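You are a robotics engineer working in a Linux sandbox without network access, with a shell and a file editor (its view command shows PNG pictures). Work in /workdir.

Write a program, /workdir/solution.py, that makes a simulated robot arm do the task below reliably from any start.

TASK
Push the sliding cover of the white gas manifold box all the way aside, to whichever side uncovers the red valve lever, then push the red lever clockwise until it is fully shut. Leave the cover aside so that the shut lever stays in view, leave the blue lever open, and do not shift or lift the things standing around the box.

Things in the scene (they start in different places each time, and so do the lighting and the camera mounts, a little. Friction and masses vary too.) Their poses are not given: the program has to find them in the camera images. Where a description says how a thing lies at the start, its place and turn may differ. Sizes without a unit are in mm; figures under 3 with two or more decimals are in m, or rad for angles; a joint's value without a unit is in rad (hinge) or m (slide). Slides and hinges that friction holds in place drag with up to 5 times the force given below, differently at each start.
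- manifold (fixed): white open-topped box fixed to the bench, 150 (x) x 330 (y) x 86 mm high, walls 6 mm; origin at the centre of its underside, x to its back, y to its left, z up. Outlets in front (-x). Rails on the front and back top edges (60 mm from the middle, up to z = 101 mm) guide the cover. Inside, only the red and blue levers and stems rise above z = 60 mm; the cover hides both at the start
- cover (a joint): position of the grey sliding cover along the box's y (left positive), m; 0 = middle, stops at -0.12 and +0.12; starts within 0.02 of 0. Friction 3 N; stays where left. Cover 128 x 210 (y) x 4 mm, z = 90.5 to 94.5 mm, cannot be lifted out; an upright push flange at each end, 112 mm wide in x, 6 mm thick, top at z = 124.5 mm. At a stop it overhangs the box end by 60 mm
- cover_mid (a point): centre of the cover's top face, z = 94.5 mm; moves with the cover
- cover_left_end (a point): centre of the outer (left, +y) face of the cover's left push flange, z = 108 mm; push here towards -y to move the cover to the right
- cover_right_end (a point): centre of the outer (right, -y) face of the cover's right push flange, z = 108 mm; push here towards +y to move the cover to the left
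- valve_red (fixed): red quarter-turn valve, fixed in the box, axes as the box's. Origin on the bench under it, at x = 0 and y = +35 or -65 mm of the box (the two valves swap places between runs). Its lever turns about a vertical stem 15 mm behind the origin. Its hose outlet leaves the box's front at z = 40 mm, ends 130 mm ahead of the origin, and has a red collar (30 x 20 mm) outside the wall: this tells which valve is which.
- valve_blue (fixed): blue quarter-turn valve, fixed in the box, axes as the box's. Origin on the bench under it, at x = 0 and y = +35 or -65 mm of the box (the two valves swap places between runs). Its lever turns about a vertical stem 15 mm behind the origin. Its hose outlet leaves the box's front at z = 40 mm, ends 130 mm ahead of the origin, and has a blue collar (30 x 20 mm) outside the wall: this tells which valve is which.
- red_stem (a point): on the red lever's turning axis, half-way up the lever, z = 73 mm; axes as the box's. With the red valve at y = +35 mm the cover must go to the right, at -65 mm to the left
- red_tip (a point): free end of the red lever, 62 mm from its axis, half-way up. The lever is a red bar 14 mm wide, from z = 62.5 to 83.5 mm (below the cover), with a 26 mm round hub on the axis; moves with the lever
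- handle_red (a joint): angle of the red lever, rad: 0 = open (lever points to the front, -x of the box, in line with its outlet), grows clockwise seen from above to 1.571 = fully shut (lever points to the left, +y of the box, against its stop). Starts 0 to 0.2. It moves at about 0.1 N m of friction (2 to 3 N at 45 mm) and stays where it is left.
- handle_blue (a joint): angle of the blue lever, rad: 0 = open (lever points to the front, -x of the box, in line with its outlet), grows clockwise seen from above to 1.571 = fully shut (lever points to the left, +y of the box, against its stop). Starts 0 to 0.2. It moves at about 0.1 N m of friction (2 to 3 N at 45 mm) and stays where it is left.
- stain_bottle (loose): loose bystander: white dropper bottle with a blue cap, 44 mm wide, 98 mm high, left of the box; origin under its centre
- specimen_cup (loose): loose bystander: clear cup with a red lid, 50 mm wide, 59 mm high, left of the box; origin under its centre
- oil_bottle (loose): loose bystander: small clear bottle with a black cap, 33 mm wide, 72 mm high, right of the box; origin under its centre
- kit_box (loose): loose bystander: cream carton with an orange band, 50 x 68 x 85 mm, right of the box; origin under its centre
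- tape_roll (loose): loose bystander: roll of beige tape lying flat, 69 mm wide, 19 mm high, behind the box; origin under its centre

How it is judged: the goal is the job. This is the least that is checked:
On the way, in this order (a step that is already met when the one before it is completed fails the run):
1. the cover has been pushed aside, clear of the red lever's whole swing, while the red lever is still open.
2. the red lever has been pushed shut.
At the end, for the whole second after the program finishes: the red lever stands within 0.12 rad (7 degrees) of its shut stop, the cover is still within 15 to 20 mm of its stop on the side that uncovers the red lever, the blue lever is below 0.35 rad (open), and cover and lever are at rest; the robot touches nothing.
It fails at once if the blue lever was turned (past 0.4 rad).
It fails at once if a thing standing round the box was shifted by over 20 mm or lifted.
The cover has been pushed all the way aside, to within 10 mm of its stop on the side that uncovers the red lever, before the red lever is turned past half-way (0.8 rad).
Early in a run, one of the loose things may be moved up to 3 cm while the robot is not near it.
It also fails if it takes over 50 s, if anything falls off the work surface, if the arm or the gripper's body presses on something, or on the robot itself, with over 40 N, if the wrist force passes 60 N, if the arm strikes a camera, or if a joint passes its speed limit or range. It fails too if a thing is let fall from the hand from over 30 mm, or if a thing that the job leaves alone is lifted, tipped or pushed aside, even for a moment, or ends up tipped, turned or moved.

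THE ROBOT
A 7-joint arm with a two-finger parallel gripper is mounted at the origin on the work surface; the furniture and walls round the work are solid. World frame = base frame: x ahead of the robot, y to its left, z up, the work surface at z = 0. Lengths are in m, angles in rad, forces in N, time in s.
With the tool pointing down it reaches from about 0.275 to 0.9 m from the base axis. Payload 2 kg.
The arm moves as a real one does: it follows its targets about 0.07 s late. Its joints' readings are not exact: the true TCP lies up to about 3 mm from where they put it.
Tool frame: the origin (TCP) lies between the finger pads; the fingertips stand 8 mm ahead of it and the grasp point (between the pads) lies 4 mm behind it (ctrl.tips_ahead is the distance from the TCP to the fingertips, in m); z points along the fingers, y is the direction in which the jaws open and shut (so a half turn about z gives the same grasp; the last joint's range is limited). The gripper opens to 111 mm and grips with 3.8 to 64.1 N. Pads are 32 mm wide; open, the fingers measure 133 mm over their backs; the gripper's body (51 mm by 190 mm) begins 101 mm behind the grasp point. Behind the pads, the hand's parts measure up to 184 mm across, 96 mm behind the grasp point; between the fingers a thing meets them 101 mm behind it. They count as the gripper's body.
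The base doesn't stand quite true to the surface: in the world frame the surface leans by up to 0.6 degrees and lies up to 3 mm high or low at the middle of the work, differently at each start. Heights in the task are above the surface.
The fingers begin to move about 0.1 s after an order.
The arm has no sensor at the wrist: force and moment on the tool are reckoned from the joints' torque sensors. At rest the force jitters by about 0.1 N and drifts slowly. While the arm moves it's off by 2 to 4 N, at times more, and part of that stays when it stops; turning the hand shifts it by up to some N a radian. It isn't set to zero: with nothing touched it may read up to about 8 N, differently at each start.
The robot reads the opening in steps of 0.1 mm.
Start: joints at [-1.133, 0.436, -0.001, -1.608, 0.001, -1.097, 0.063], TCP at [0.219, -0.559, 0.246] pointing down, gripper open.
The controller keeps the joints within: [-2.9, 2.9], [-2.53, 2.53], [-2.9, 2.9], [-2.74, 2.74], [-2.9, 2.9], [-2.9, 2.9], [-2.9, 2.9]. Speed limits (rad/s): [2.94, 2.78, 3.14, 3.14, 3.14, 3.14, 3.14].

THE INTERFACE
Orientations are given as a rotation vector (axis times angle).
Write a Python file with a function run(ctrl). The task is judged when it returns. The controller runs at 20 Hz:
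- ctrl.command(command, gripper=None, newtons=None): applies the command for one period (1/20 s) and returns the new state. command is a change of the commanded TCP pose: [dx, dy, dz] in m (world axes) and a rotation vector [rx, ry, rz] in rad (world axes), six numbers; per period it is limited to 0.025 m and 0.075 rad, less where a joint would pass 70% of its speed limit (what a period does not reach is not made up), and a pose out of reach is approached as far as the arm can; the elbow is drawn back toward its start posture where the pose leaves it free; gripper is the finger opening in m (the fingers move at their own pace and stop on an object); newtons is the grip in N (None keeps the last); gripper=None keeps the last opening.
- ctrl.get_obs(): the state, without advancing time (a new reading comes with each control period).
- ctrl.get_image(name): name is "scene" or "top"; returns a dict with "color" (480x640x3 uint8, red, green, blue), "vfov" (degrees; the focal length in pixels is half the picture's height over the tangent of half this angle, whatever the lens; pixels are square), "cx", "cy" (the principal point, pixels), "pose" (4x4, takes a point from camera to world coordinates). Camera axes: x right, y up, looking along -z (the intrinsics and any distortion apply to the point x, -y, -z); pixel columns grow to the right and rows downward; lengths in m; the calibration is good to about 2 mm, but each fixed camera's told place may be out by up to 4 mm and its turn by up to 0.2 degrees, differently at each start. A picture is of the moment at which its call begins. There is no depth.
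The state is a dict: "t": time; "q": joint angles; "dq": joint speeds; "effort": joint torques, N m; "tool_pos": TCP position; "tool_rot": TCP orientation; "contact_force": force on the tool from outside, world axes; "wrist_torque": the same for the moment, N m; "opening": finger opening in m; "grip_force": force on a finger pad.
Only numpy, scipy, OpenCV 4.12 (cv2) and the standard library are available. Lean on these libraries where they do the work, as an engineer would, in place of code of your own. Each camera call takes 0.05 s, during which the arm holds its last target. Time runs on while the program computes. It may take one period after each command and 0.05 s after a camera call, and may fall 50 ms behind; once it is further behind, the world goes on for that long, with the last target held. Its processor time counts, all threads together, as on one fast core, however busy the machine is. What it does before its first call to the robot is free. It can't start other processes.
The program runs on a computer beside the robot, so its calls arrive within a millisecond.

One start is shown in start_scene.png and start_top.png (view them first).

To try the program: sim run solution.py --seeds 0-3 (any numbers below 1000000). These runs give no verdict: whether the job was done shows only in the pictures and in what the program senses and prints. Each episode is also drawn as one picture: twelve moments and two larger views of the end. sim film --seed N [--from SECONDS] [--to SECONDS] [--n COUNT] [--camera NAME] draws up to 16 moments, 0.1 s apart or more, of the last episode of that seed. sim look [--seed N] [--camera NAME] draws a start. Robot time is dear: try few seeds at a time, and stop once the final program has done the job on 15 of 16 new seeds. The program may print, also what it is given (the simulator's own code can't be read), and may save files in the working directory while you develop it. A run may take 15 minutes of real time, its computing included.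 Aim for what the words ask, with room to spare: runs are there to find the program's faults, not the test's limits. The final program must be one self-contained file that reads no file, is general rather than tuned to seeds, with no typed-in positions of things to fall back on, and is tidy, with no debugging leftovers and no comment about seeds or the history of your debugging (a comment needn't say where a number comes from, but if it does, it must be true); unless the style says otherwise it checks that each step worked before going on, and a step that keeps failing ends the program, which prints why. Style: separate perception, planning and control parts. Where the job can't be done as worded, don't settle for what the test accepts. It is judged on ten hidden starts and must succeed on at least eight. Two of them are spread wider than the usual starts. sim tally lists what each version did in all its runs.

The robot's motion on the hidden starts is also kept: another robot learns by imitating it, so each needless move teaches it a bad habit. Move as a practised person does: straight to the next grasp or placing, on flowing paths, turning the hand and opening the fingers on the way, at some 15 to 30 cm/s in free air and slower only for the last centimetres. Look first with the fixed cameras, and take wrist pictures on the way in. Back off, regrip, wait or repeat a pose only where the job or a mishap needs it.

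View /workdir/start_scene.png

View /workdir/start_top.png

```bash
cd /workdir; ls -la; sim --help; sim run --help; sim look --help; sim film --help; nproc; python3 -c "import cv2, scipy; print(cv2.__version__)"
```

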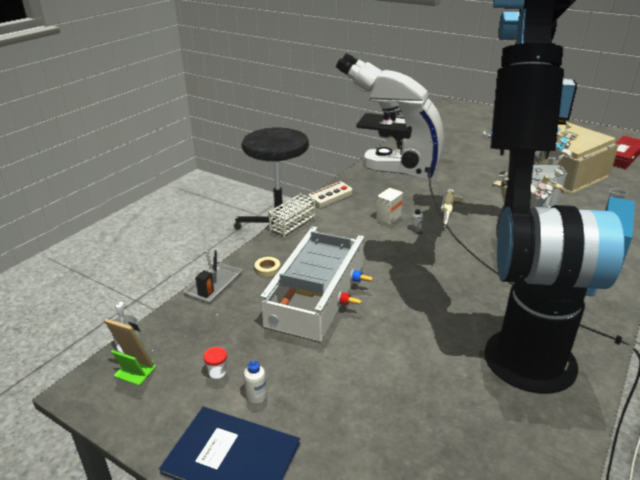

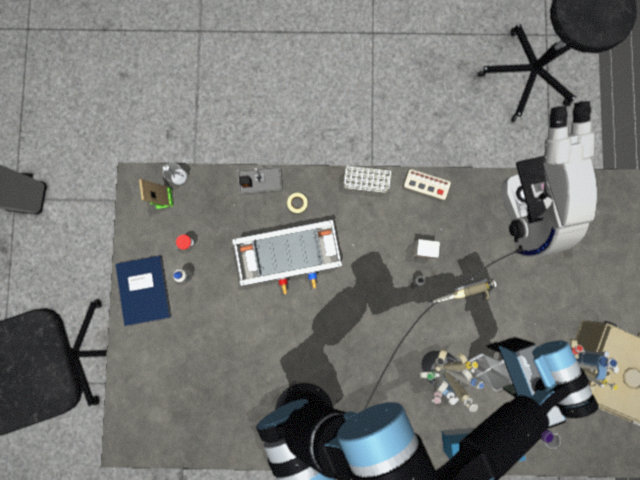

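```text
total 908
drwxr-xr-x  3 agent agent   4096 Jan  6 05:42 .
drwxr-xr-x 23 root  root    4096 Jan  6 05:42 ..
drwxr-xr-x  2 agent agent   4096 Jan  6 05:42 pics
-rw-r--r--  1 agent agent 398308 Jan  1  1970 start_scene.png
-rw-r--r--  1 agent agent 513249 Jan  1  1970 start_top.png
usage: sim [-h] {run,look,film,tally} ...

positional arguments:
  {run,look,film,tally}

options:
  -h, --help            show this help message and exit
usage: sim run [-h] [--seeds SEEDS] [--film] program

positional arguments:
  program

options:
  -h, --help     show this help message and exit
  --seeds SEEDS
  --film
usage: sim look [-h] [--seed SEED] [--camera CAMERA]

options:
  -h, --help       show this help message and exit
  --seed SEED
  --camera CAMERA
usage: sim film [-h] [--seed SEED] [--from START] [--to STOP] [--n N]
                [--camera CAMERA]

options:
  -h, --help       show this help message and exit
  --seed SEED
  --from START
  --to STOP
  --n N
  --camera CAMERA
4
4.12.0
```

```bash
cd /workdir; mkdir -p data; cat > grab.py <<'E'
import numpy as np, pickle, time, os
def run(ctrl):
    o=ctrl.get_obs()
    d={n:ctrl.get_image(n) for n in("scene","top")}
    d['top2']=ctrl.get_image('top')
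    d['obs']=o
    print(o, ctrl.tips_ahead,[a for a in dir(ctrl) if not a.startswith('_')])
    for n in("scene","top"): print({k:v for k,v in d[n].items() if k!='color'})
    i=len(os.listdir('/workdir/data'))
    pickle.dump(d,open('/workdir/data/g%d.pkl'%time.time_ns(),'wb'))
E
sim run grab.py --seeds 0-5; ls data pics
```

```text
seed 0: ran (1.45 s)
  peaks (forces smoothed over 0.04 s; joint_speed as a share of its limit): {'wrist_N': 0.02, 'joint_speed': 0.0}
  printed:
    {'t': 0.0, 'q': array([-1.13259941e+00,  4.36300688e-01, -1.12699421e-03, -1.60822884e+00,
            7.25689955e-04, -1.09713591e+00,  6.30053171e-02]), 'dq': array([-9.89059303e-04, -5.15053710e-04, -8.88077922e-04, -3.34321187e-05,
            5.38647962e-04,  1.45781938e-03, -1.55778257e-04]), 'effort': array([ -2.13648707, -47.56626284,  -3.94754601,  18.08991969,
            -1.61708065,   0.64738168,   0.13664627]), 'tool_pos': array([ 0.21919372, -0.55851108,  0.24645151]), 'tool_rot': array([-2.59541307e+00,  1.76982684e+00, -3.79445107e-05]), 'contact_force': array([ 2.18695564,  2.96394476, -4.88554604]), 'wrist_torque': array([ 0.48684694, -0.14294948,  0.12982241]), 'grip_force': 0.0, 'opening': 0.11114199999999999} 0.008 ['MotionError', 'command', 'get_image', 'get_obs', 'tips_ahead']
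    {'vfov': 45.93777722061272, 'cx': 313.63317323003764, 'cy': 238.51749960617101, 'pose': array([[-0.86809047,  0.25864471, -0.42370018, -0.08695284],
           [-0.49582622, -0.49301795,  0.71490535,  1.02432377],
           [-0.0239853 ,  0.83068418,  0.55622701,  0.92553442],
           [ 0.        ,  0.        ,  0.        ,  1.        ]])}
    {'vfov': 60.60250942793837, 'cx': 319.303215443565, 'cy': 243.1021025089769, 'pose': array([[ 0.00410243,  0.99717966, -0.07493933,  0.48583479],
           [-0.99998447,  0.0038082 , -0.00406882, -0.0283197 ],
           [-0.00377196,  0.07495486,  0.99717979,  1.40363732],
           [ 0.        ,  0.        ,  0.        ,  1.        ]])}
seed 1: ran (1.45 s)
  peaks (forces smoothed over 0.04 s; joint_speed as a share of its limit): {'wrist_N': 0.02, 'joint_speed': 0.0}
  printed:
    {'t': 0.0, 'q': array([-1.13260699e+00,  4.36303339e-01, -1.13553159e-03, -1.60823239e+00,
            7.17293949e-04, -1.09712439e+00,  6.29982931e-02]), 'dq': array([-8.10879131e-04,  3.09649090e-05,  1.02263495e-03,  9.35796404e-04,
            8.12132316e-04,  7.80215432e-04,  3.43648066e-04]), 'effort': array([ 1.04992829e+00, -4.58905972e+01, -1.65565659e+00,  1.46428635e+01,
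           -4.95753521e-01, -4.41130995e-01, -9.12693716e-03]), 'tool_pos': array([ 0.21918321, -0.55851691,  0.24644942]), 'tool_rot': array([-2.59541924e+00,  1.76983954e+00, -3.62501665e-05]), 'contact_force': array([ 0.09896967, -3.70927886, -1.28364625]), 'wrist_torque': array([ 0.01549742, -0.00232342, -0.01069637]), 'grip_force': 0.0, 'opening': 0.11114199999999999} 0.008 ['MotionError', 'command', 'get_image', 'get_obs', 'tips_ahead']
    {'vfov': 45.93777722061272, 'cx': 313.63317323003764, 'cy': 238.51749960617101, 'pose': array([[-0.84932091,  0.297104  , -0.43632923, -0.06415778],
           [-0.52786398, -0.47223401,  0.70594239,  1.04776486],
           [ 0.00368881,  0.82989412,  0.55790872,  0.92599368],
           [ 0.        ,  0.        ,  0.        ,  1.        ]])}
    {'vfov': 60.60250942793837, 'cx': 319.303215443565, 'cy': 243.1021025089769, 'pose': array([[-0.01930982,  0.99892705, -0.0420937 ,  0.49941945],
           [-0.99978446, -0.01897098,  0.00843434, -0.03118708],
           [ 0.00762674,  0.04224749,  0.99907807,  1.39851076],
           [ 0.        ,  0.        ,  0.        ,  1.        ]])}
seed 2: ran (1.45 s)
  peaks (forces smoothed over 0.04 s; joint_speed as a share of its limit): {'wrist_N': 0.02, 'joint_speed': 0.0}
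  printed:
    {'t': 0.0, 'q': array([-1.13258920e+00,  4.36969458e-01, -1.12859417e-03, -1.60822784e+00,
            7.24855828e-04, -1.09712208e+00,  6.30008198e-02]), 'dq': array([ 0.00070109,  0.00024097,  0.00074842,  0.00016378,  0.00047397,
           -0.00079666,  0.00013191]), 'effort': array([-2.67880473e-02, -4.15518430e+01, -2.39349344e+00,  1.67288958e+01,
           -1.14907242e+00, -8.94679814e-02,  4.69284890e-02]), 'tool_pos': array([ 0.21918314, -0.55847688,  0.24605159]), 'tool_rot': array([-2.59515096e+00,  1.76962230e+00,  8.47212385e-04]), 'contact_force': array([-0.17459356, -0.68693735, -4.42781021]), 'wrist_torque': array([ 0.11584378, -0.33007696,  0.0450877 ]), 'grip_force': 0.0, 'opening': 0.11114199999999999} 0.008 ['MotionError', 'command', 'get_image', 'get_obs', 'tips_ahead']
    {'vfov': 45.93777722061272, 'cx': 313.63317323003764, 'cy': 238.51749960617101, 'pose': array([[-0.85262314,  0.29113245, -0.43390746, -0.09277439],
           [-0.52252059, -0.47894397,  0.70539698,  1.0210937 ],
           [-0.00245341,  0.82816337,  0.56048141,  0.93299319],
           [ 0.        ,  0.        ,  0.        ,  1.        ]])}
    {'vfov': 60.60250942793837, 'cx': 319.303215443565, 'cy': 243.1021025089769, 'pose': array([[-0.0290699 ,  0.99689424, -0.07319029,  0.46985408],
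           [-0.99951209, -0.02982689, -0.00927081, -0.04840252],
           [-0.01142506,  0.07288507,  0.9972749 ,  1.42379488],
           [ 0.        ,  0.        ,  0.        ,  1.        ]])}
seed 3: ran (1.45 s)
  peaks (forces smoothed over 0.04 s; joint_speed as a share of its limit): {'wrist_N': 0.02, 'joint_speed': 0.0}
  printed:
    {'t': 0.0, 'q': array([-1.13258839e+00,  4.36301548e-01, -1.13035176e-03, -1.60900152e+00,
            7.37885363e-04, -1.09711841e+00,  6.30016676e-02]), 'dq': array([ 1.10582018e-04,  5.12940099e-04, -2.16059578e-04, -5.60594323e-04,
           -2.63905412e-04, -8.96087070e-04, -7.02256082e-05]), 'effort': array([ -1.51155789, -43.9876593 ,  -3.12926775,  13.25779865,
            -0.94892326,  -0.08671394,   0.07620699]), 'tool_pos': array([ 0.21902702, -0.55813475,  0.24616051]), 'tool_rot': array([-2.59509268e+00,  1.76959767e+00,  9.75894202e-04]), 'contact_force': array([1.66765801, 0.58068517, 1.30304232]), 'wrist_torque': array([-0.0182928 , -0.11701054,  0.06726486]), 'grip_force': 0.0, 'opening': 0.11114199999999999} 0.008 ['MotionError', 'command', 'get_image', 'get_obs', 'tips_ahead']
    {'vfov': 45.93777722061272, 'cx': 313.63317323003764, 'cy': 238.51749960617101, 'pose': array([[-0.84591884,  0.3002698 , -0.44074864, -0.09144915],
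           [-0.53323217, -0.46193752,  0.70871516,  1.03609893],
           [ 0.00920743,  0.83453686,  0.55087517,  0.92567365],
           [ 0.        ,  0.        ,  0.        ,  1.        ]])}
    {'vfov': 60.60250942793837, 'cx': 319.303215443565, 'cy': 243.1021025089769, 'pose': array([[-0.01252774,  0.99759845, -0.06812036,  0.47376334],
           [-0.9998944 , -0.01300005, -0.00649457, -0.04315499],
           [-0.00736454,  0.06803181,  0.99765597,  1.41664485],
           [ 0.        ,  0.        ,  0.        ,  1.        ]])}
seed 4: ran (1.45 s)
  peaks (forces smoothed over 0.04 s; joint_speed as a share of its limit): {'wrist_N': 0.02, 'joint_speed': 0.0}
  printed:
    {'t': 0.0, 'q': array([-1.13260497e+00,  4.36301407e-01, -1.13334569e-03, -1.60822738e+00,
            7.19240555e-04, -1.09712088e+00,  6.29944899e-02]), 'dq': array([-0.00034607, -0.00040615, -0.00042013,  0.00067041,  0.00058342,
           -0.00072405, -0.00020481]), 'effort': array([  2.93119181, -45.33663808,   0.51691554,  16.19881938,
             0.51067535,   0.30541619,   0.19658096]), 'tool_pos': array([ 0.2191878 , -0.55851954,  0.24645225]), 'tool_rot': array([-2.59542786e+00,  1.76983228e+00, -5.24895069e-05]), 'contact_force': array([-4.8165709 , -0.93718792, -1.14979812]), 'wrist_torque': array([-0.17079678,  0.67048859,  0.20701251]), 'grip_force': 0.0, 'opening': 0.11114199999999999} 0.008 ['MotionError', 'command', 'get_image', 'get_obs', 'tips_ahead']
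    {'vfov': 45.93777722061272, 'cx': 313.63317323003764, 'cy': 238.51749960617101, 'pose': array([[-0.85310483,  0.30116812, -0.4260398 , -0.06998234],
           [-0.52159621, -0.47317072,  0.70996258,  1.05185319],
           [ 0.01222854,  0.82789325,  0.56075238,  0.9461284 ],
           [ 0.        ,  0.        ,  0.        ,  1.        ]])}
    {'vfov': 60.60250942793837, 'cx': 319.303215443565, 'cy': 243.1021025089769, 'pose': array([[-0.03154993,  0.99695611, -0.07129596,  0.49782695],
           [-0.99946736, -0.03087308,  0.01057587, -0.0309914 ],
           [ 0.00834255,  0.07159165,  0.99739914,  1.39889574],
           [ 0.        ,  0.        ,  0.        ,  1.        ]])}
seed 5: ran (1.45 s)
  peaks (forces smoothed over 0.04 s; joint_speed as a share of its limit): {'wrist_N': 0.03, 'joint_speed': 0.0}
  printed:
    {'t': 0.0, 'q': array([-1.13259255e+00,  4.36297519e-01, -1.13128595e-03, -1.60823466e+00,
            7.29208596e-04, -1.09713792e+00,  6.29935836e-02]), 'dq': array([-0.00028956, -0.00093232,  0.00031359,  0.00011427,  0.00037637,
           -0.001192  , -0.00040621]), 'effort': array([  0.83341946, -44.30924254,  -1.28948675,  13.58635985,
            -0.25614611,  -1.42127662,  -0.39646052]), 'tool_pos': array([ 0.21919453, -0.55850632,  0.24645129]), 'tool_rot': array([-2.59542175e+00,  1.76980787e+00, -3.27001214e-05]), 'contact_force': array([ 0.16267566, -3.29860101, -0.83139835]), 'wrist_torque': array([-1.15502367,  0.04621912, -0.39899058]), 'grip_force': 0.0, 'opening': 0.11114199999999999} 0.008 ['MotionError', 'command', 'get_image', 'get_obs', 'tips_ahead']
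    {'vfov': 45.93777722061272, 'cx': 313.63317323003764, 'cy': 238.51749960617101, 'pose': array([[-0.85036993,  0.27389259, -0.44928147, -0.0809944 ],
           [-0.52596095, -0.46738222,  0.71057649,  1.0479219 ],
           [-0.01536454,  0.84055738,  0.54150459,  0.9275342 ],
           [ 0.        ,  0.        ,  0.        ,  1.        ]])}
    {'vfov': 60.60250942793837, 'cx': 319.303215443565, 'cy': 243.1021025089769, 'pose': array([[-0.01851035,  0.99641387, -0.08256372,  0.46367845],
           [-0.99980883, -0.01896701, -0.00475004, -0.04514893],
           [-0.00629899,  0.08246001,  0.99657447,  1.42401477],
           [ 0.        ,  0.        ,  0.        ,  1.        ]])}
6 run
data:
g1799214200176020353.pkl
g1799214200210874399.pkl
g1799214200323245016.pkl
g1799214200466625495.pkl
g1799214207553970026.pkl
g1799214207596315415.pkl

pics:
```

```bash
cd /workdir; cat > view.py <<'E'
import pickle,glob,cv2,numpy as np
def proj(im,P):
    T=im['pose'];q=(np.asarray(P)-T[:3,3])@T[:3,:3];f=240/np.tan(np.radians(im['vfov'])/2)
    return np.stack([im['cx']+f*q[...,0]/-q[...,2],im['cy']+f*q[...,1]/q[...,2]],-1)
if __name__=='__main__':
  D=[pickle.load(open(f,'rb')) for f in sorted(glob.glob('data/g*'))]
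  for n in('top','scene'):
    cv2.imwrite(f'all_{n}.png',np.vstack([np.hstack([d[n]['color'][...,::-1] for d in D[i:i+3]]) for i in(0,3)]))
    t=[]
    for d in D:
        u,v=proj(d[n],[.5,0,.05]).astype(int)
        t.append(cv2.resize(d[n]['color'][v-75:v+75,u-100:u+100,::-1],None,fx=3.2,fy=3.2,interpolation=cv2.INTER_CUBIC))
    cv2.imwrite(f'z_{n}.png',np.vstack([np.hstack(t[:3]),np.hstack(t[3:6])]))
E
python3 view.py
```

View /workdir/all_top.png

View /workdir/z_top.png

View /workdir/z_scene.png

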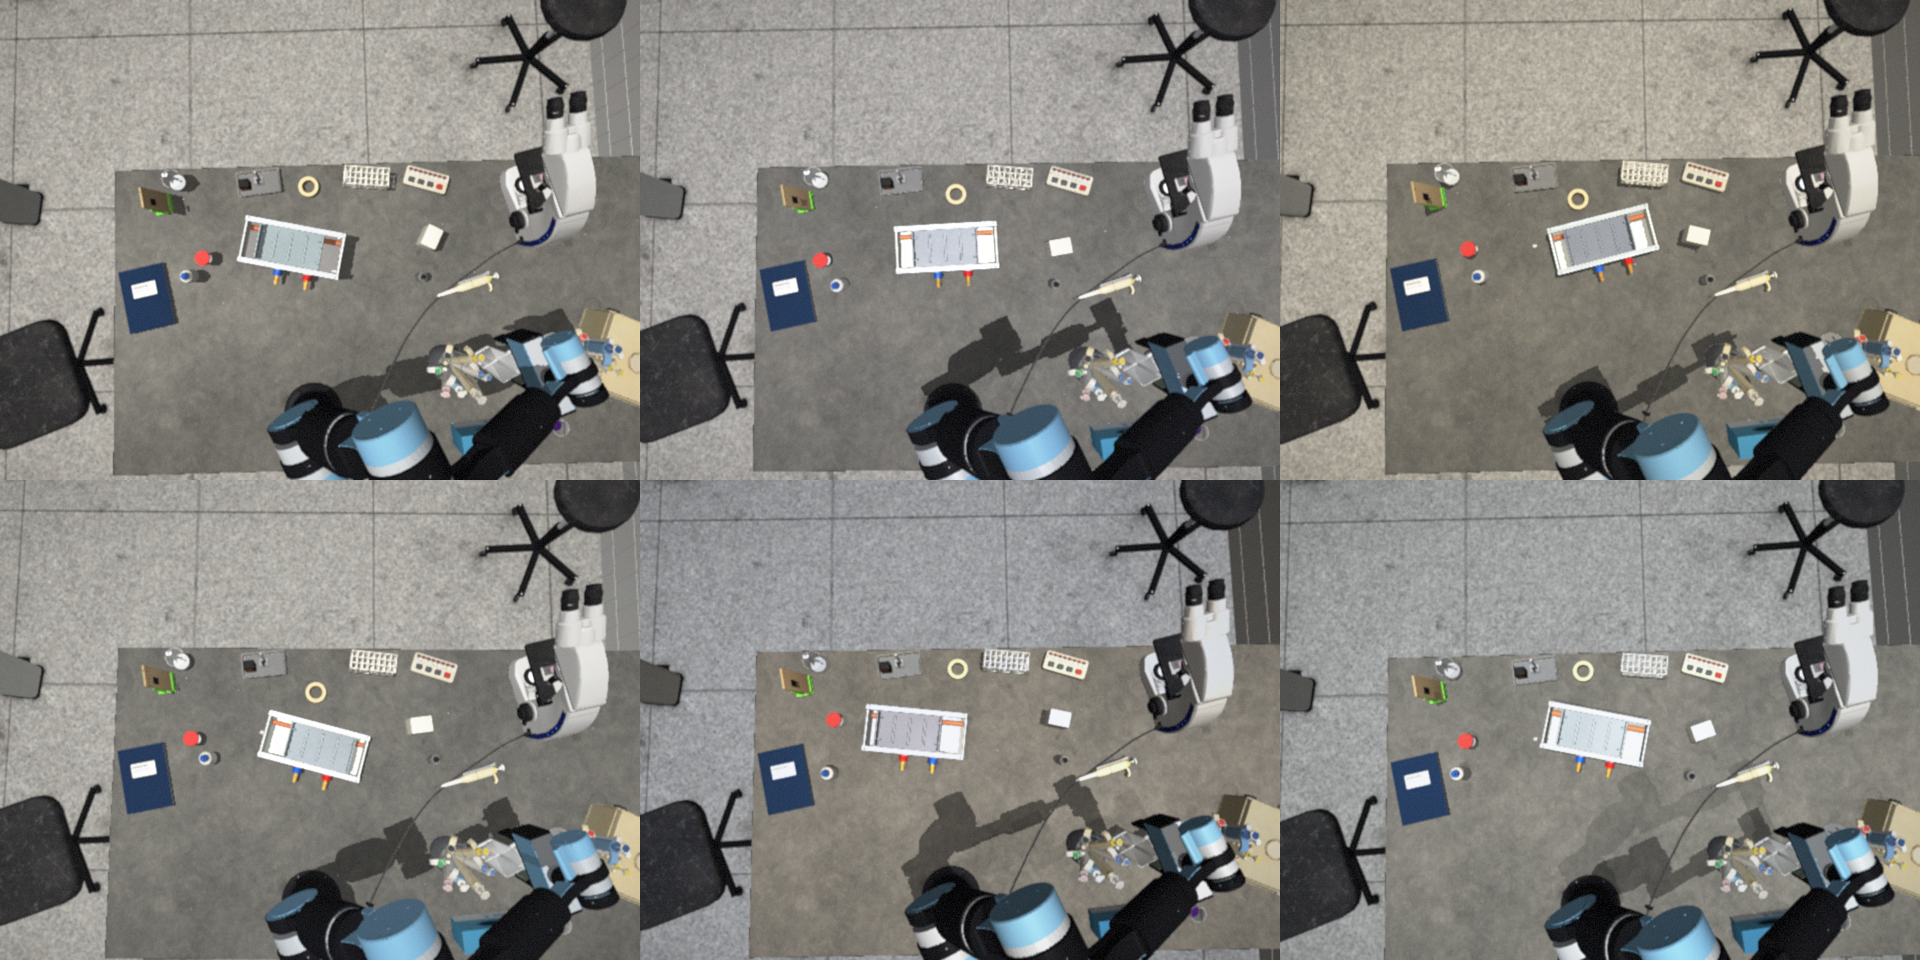

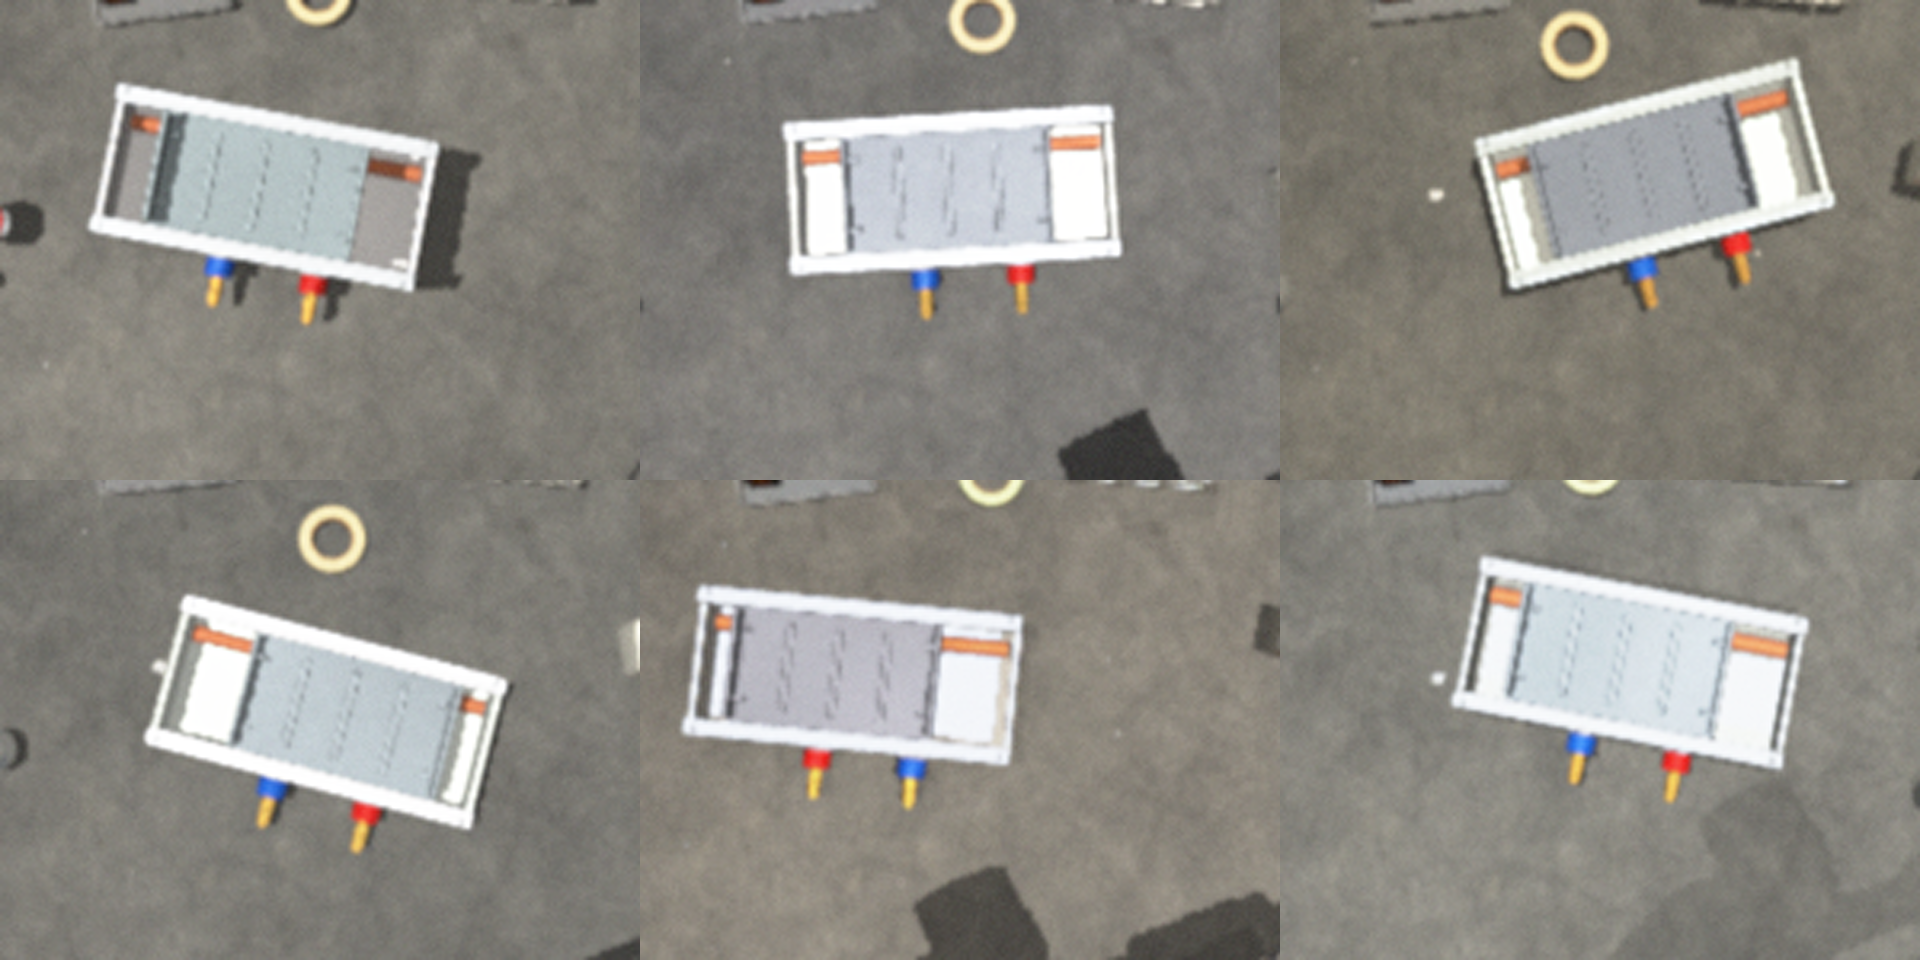

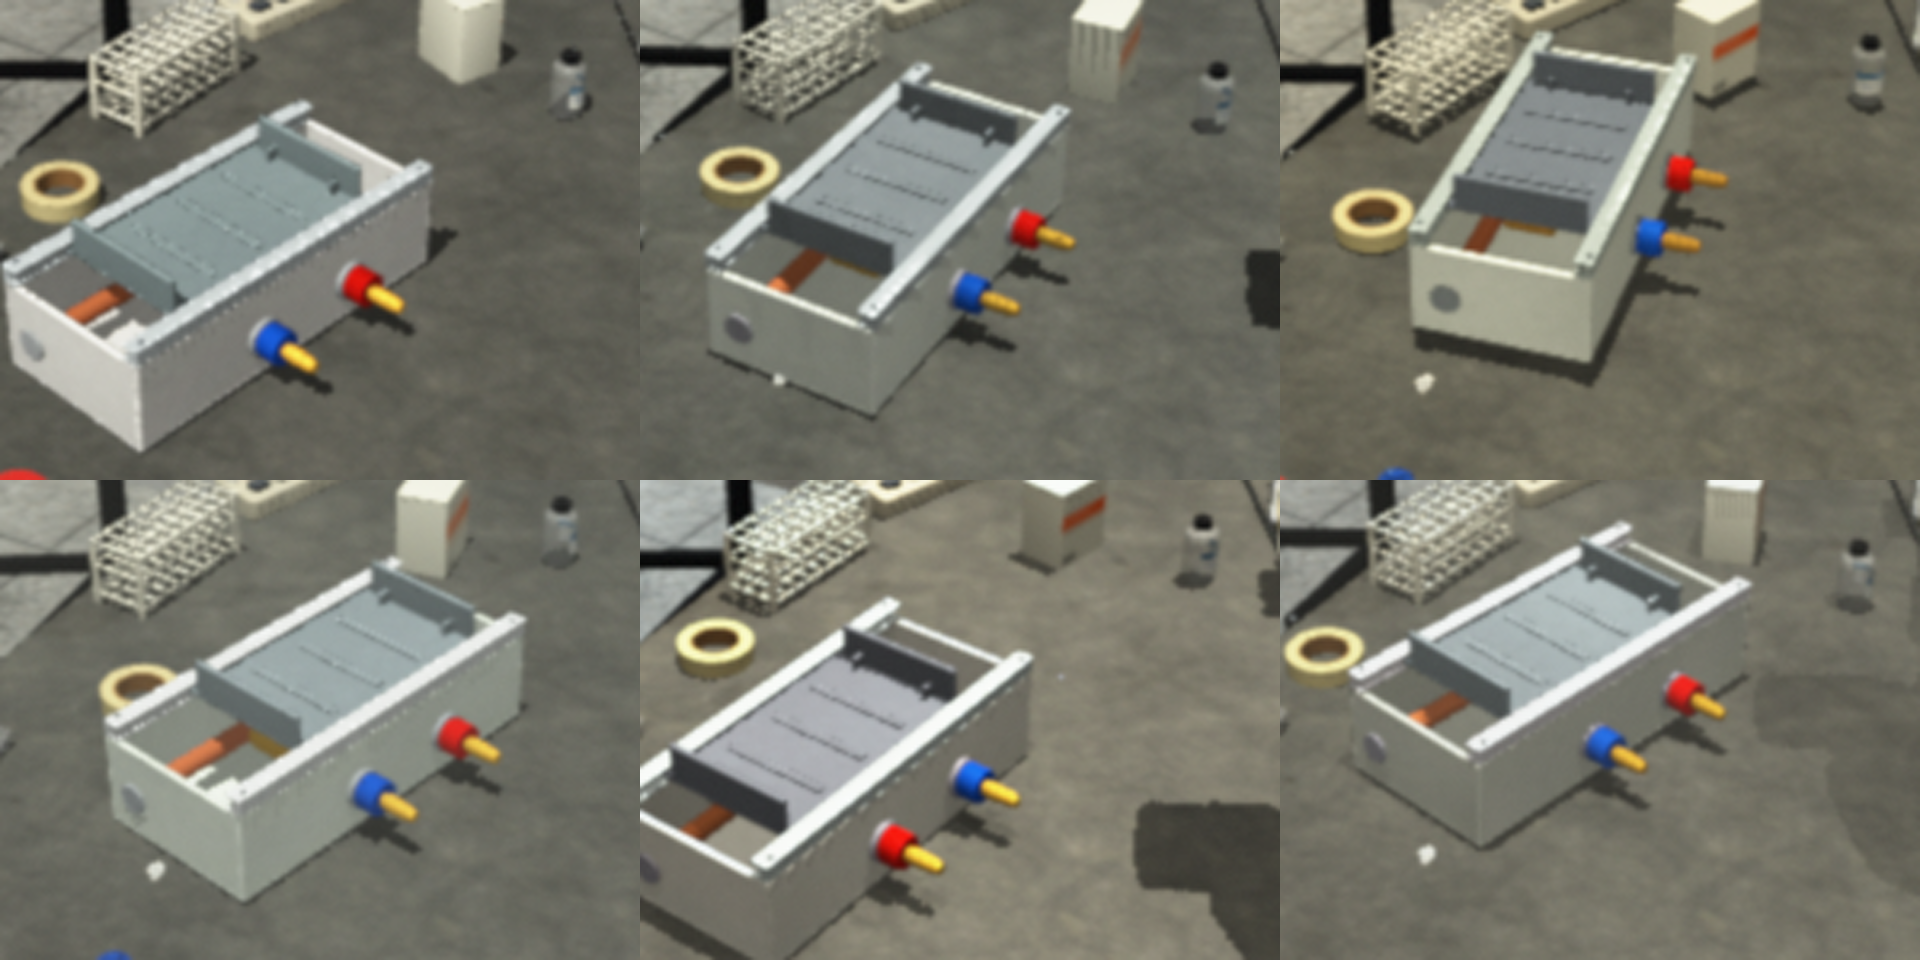

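```bash
cd /workdir; cat > probe.py <<'E'
import numpy as np, pickle
from scipy.spatial.transform import Rotation as R
def run(ctrl):
    o=ctrl.get_obs(); p=o['tool_pos'].copy(); r=R.from_rotvec(o['tool_rot']); out=[]
    def go(q,yaw,n):
        nonlocal p,r
        t=R.from_euler('z',yaw)*R.from_euler('x',np.pi); d=(t*r.inv()).as_rotvec(); dp=np.array(q)-p
        s=np.diff((1-np.cos(np.linspace(0,np.pi,n+1)))/2)
        for k in s: ctrl.command(np.r_[dp*k,d*k],gripper=0,newtons=40)
        for k in range(5): o=ctrl.command(np.zeros(6))
        p=np.array(q);r=t; print(o['tool_pos'],o['q'],o['opening'],o['contact_force'])
        out.append(dict(obs=o,scene=ctrl.get_image('scene'),top=ctrl.get_image('top')))
    go([.45,0,.3],0,50); go([.25,.55,.45],2.1-np.pi/2+np.pi/2,60); go([.25,.55,.45],2.1-np.pi/2,40)
    pickle.dump(out,open('/workdir/data/probe.pkl','wb'))
E
sim run probe.py --seeds 0; python3 - <<'E'
import pickle,cv2,numpy as np
from view import proj
D=pickle.load(open('data/probe.pkl','rb'));t=[]
for d in D[1:]:
    im=d['scene'];p=d['obs']['tool_pos'];u,v=proj(im,p+[0,0,.05]).astype(int)
    c=cv2.resize(im['color'][v-110:v+90,u-100:u+100,::-1],None,fx=4,fy=4,interpolation=cv2.INTER_CUBIC)
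    for h in range(0,130,20):
        a=(proj(im,p+[0,0,h/1000-.008])-[u-100,v-110]+.5)*4;cv2.circle(c,tuple(a.astype(int).tolist()),2,(0,0,255),-1)
    print(np.linalg.norm(p-im['pose'][:3,3]))
    t.append(c)
cv2.imwrite('g.png',np.vstack([np.hstack(t),cv2.resize(np.hstack([D[0]['scene']['color'],D[0]['top']['color']])[...,::-1],(1600,600))]))
E
```

View /workdir/g.png

```text
seed 0: ran (9.85 s)
  peaks (forces smoothed over 0.04 s; joint_speed as a share of its limit): {'wrist_N': 0.78, 'joint_speed': 0.38}
  printed:
    [ 0.44962275 -0.00114757  0.30013145] [-0.16543663  0.0834438   0.27415982 -1.94374815 -0.02644771 -1.11746699
      0.12095512] 0.000488 [-6.28772507 -0.44202902 -6.14964942]
    [0.25053817 0.54913874 0.45057683] [ 0.87946403  0.28164742  0.46070884 -1.33526165 -0.125422   -1.55240262
     -0.77239539] 0.000488 [  0.32602303 -11.6240807   -5.88084748]
    [0.24988154 0.54999405 0.45002247] [ 1.15786457  0.33561967  0.07389684 -1.25293157 -0.0244245  -1.55384235
      0.69881112] 0.000488 [-6.86981192 -3.74597739 -4.7067712 ]
seed 0 drawn, picture: /workdir/pics/film_7_0.png
1 run
0.7518548406551591
0.7513705435732002
```

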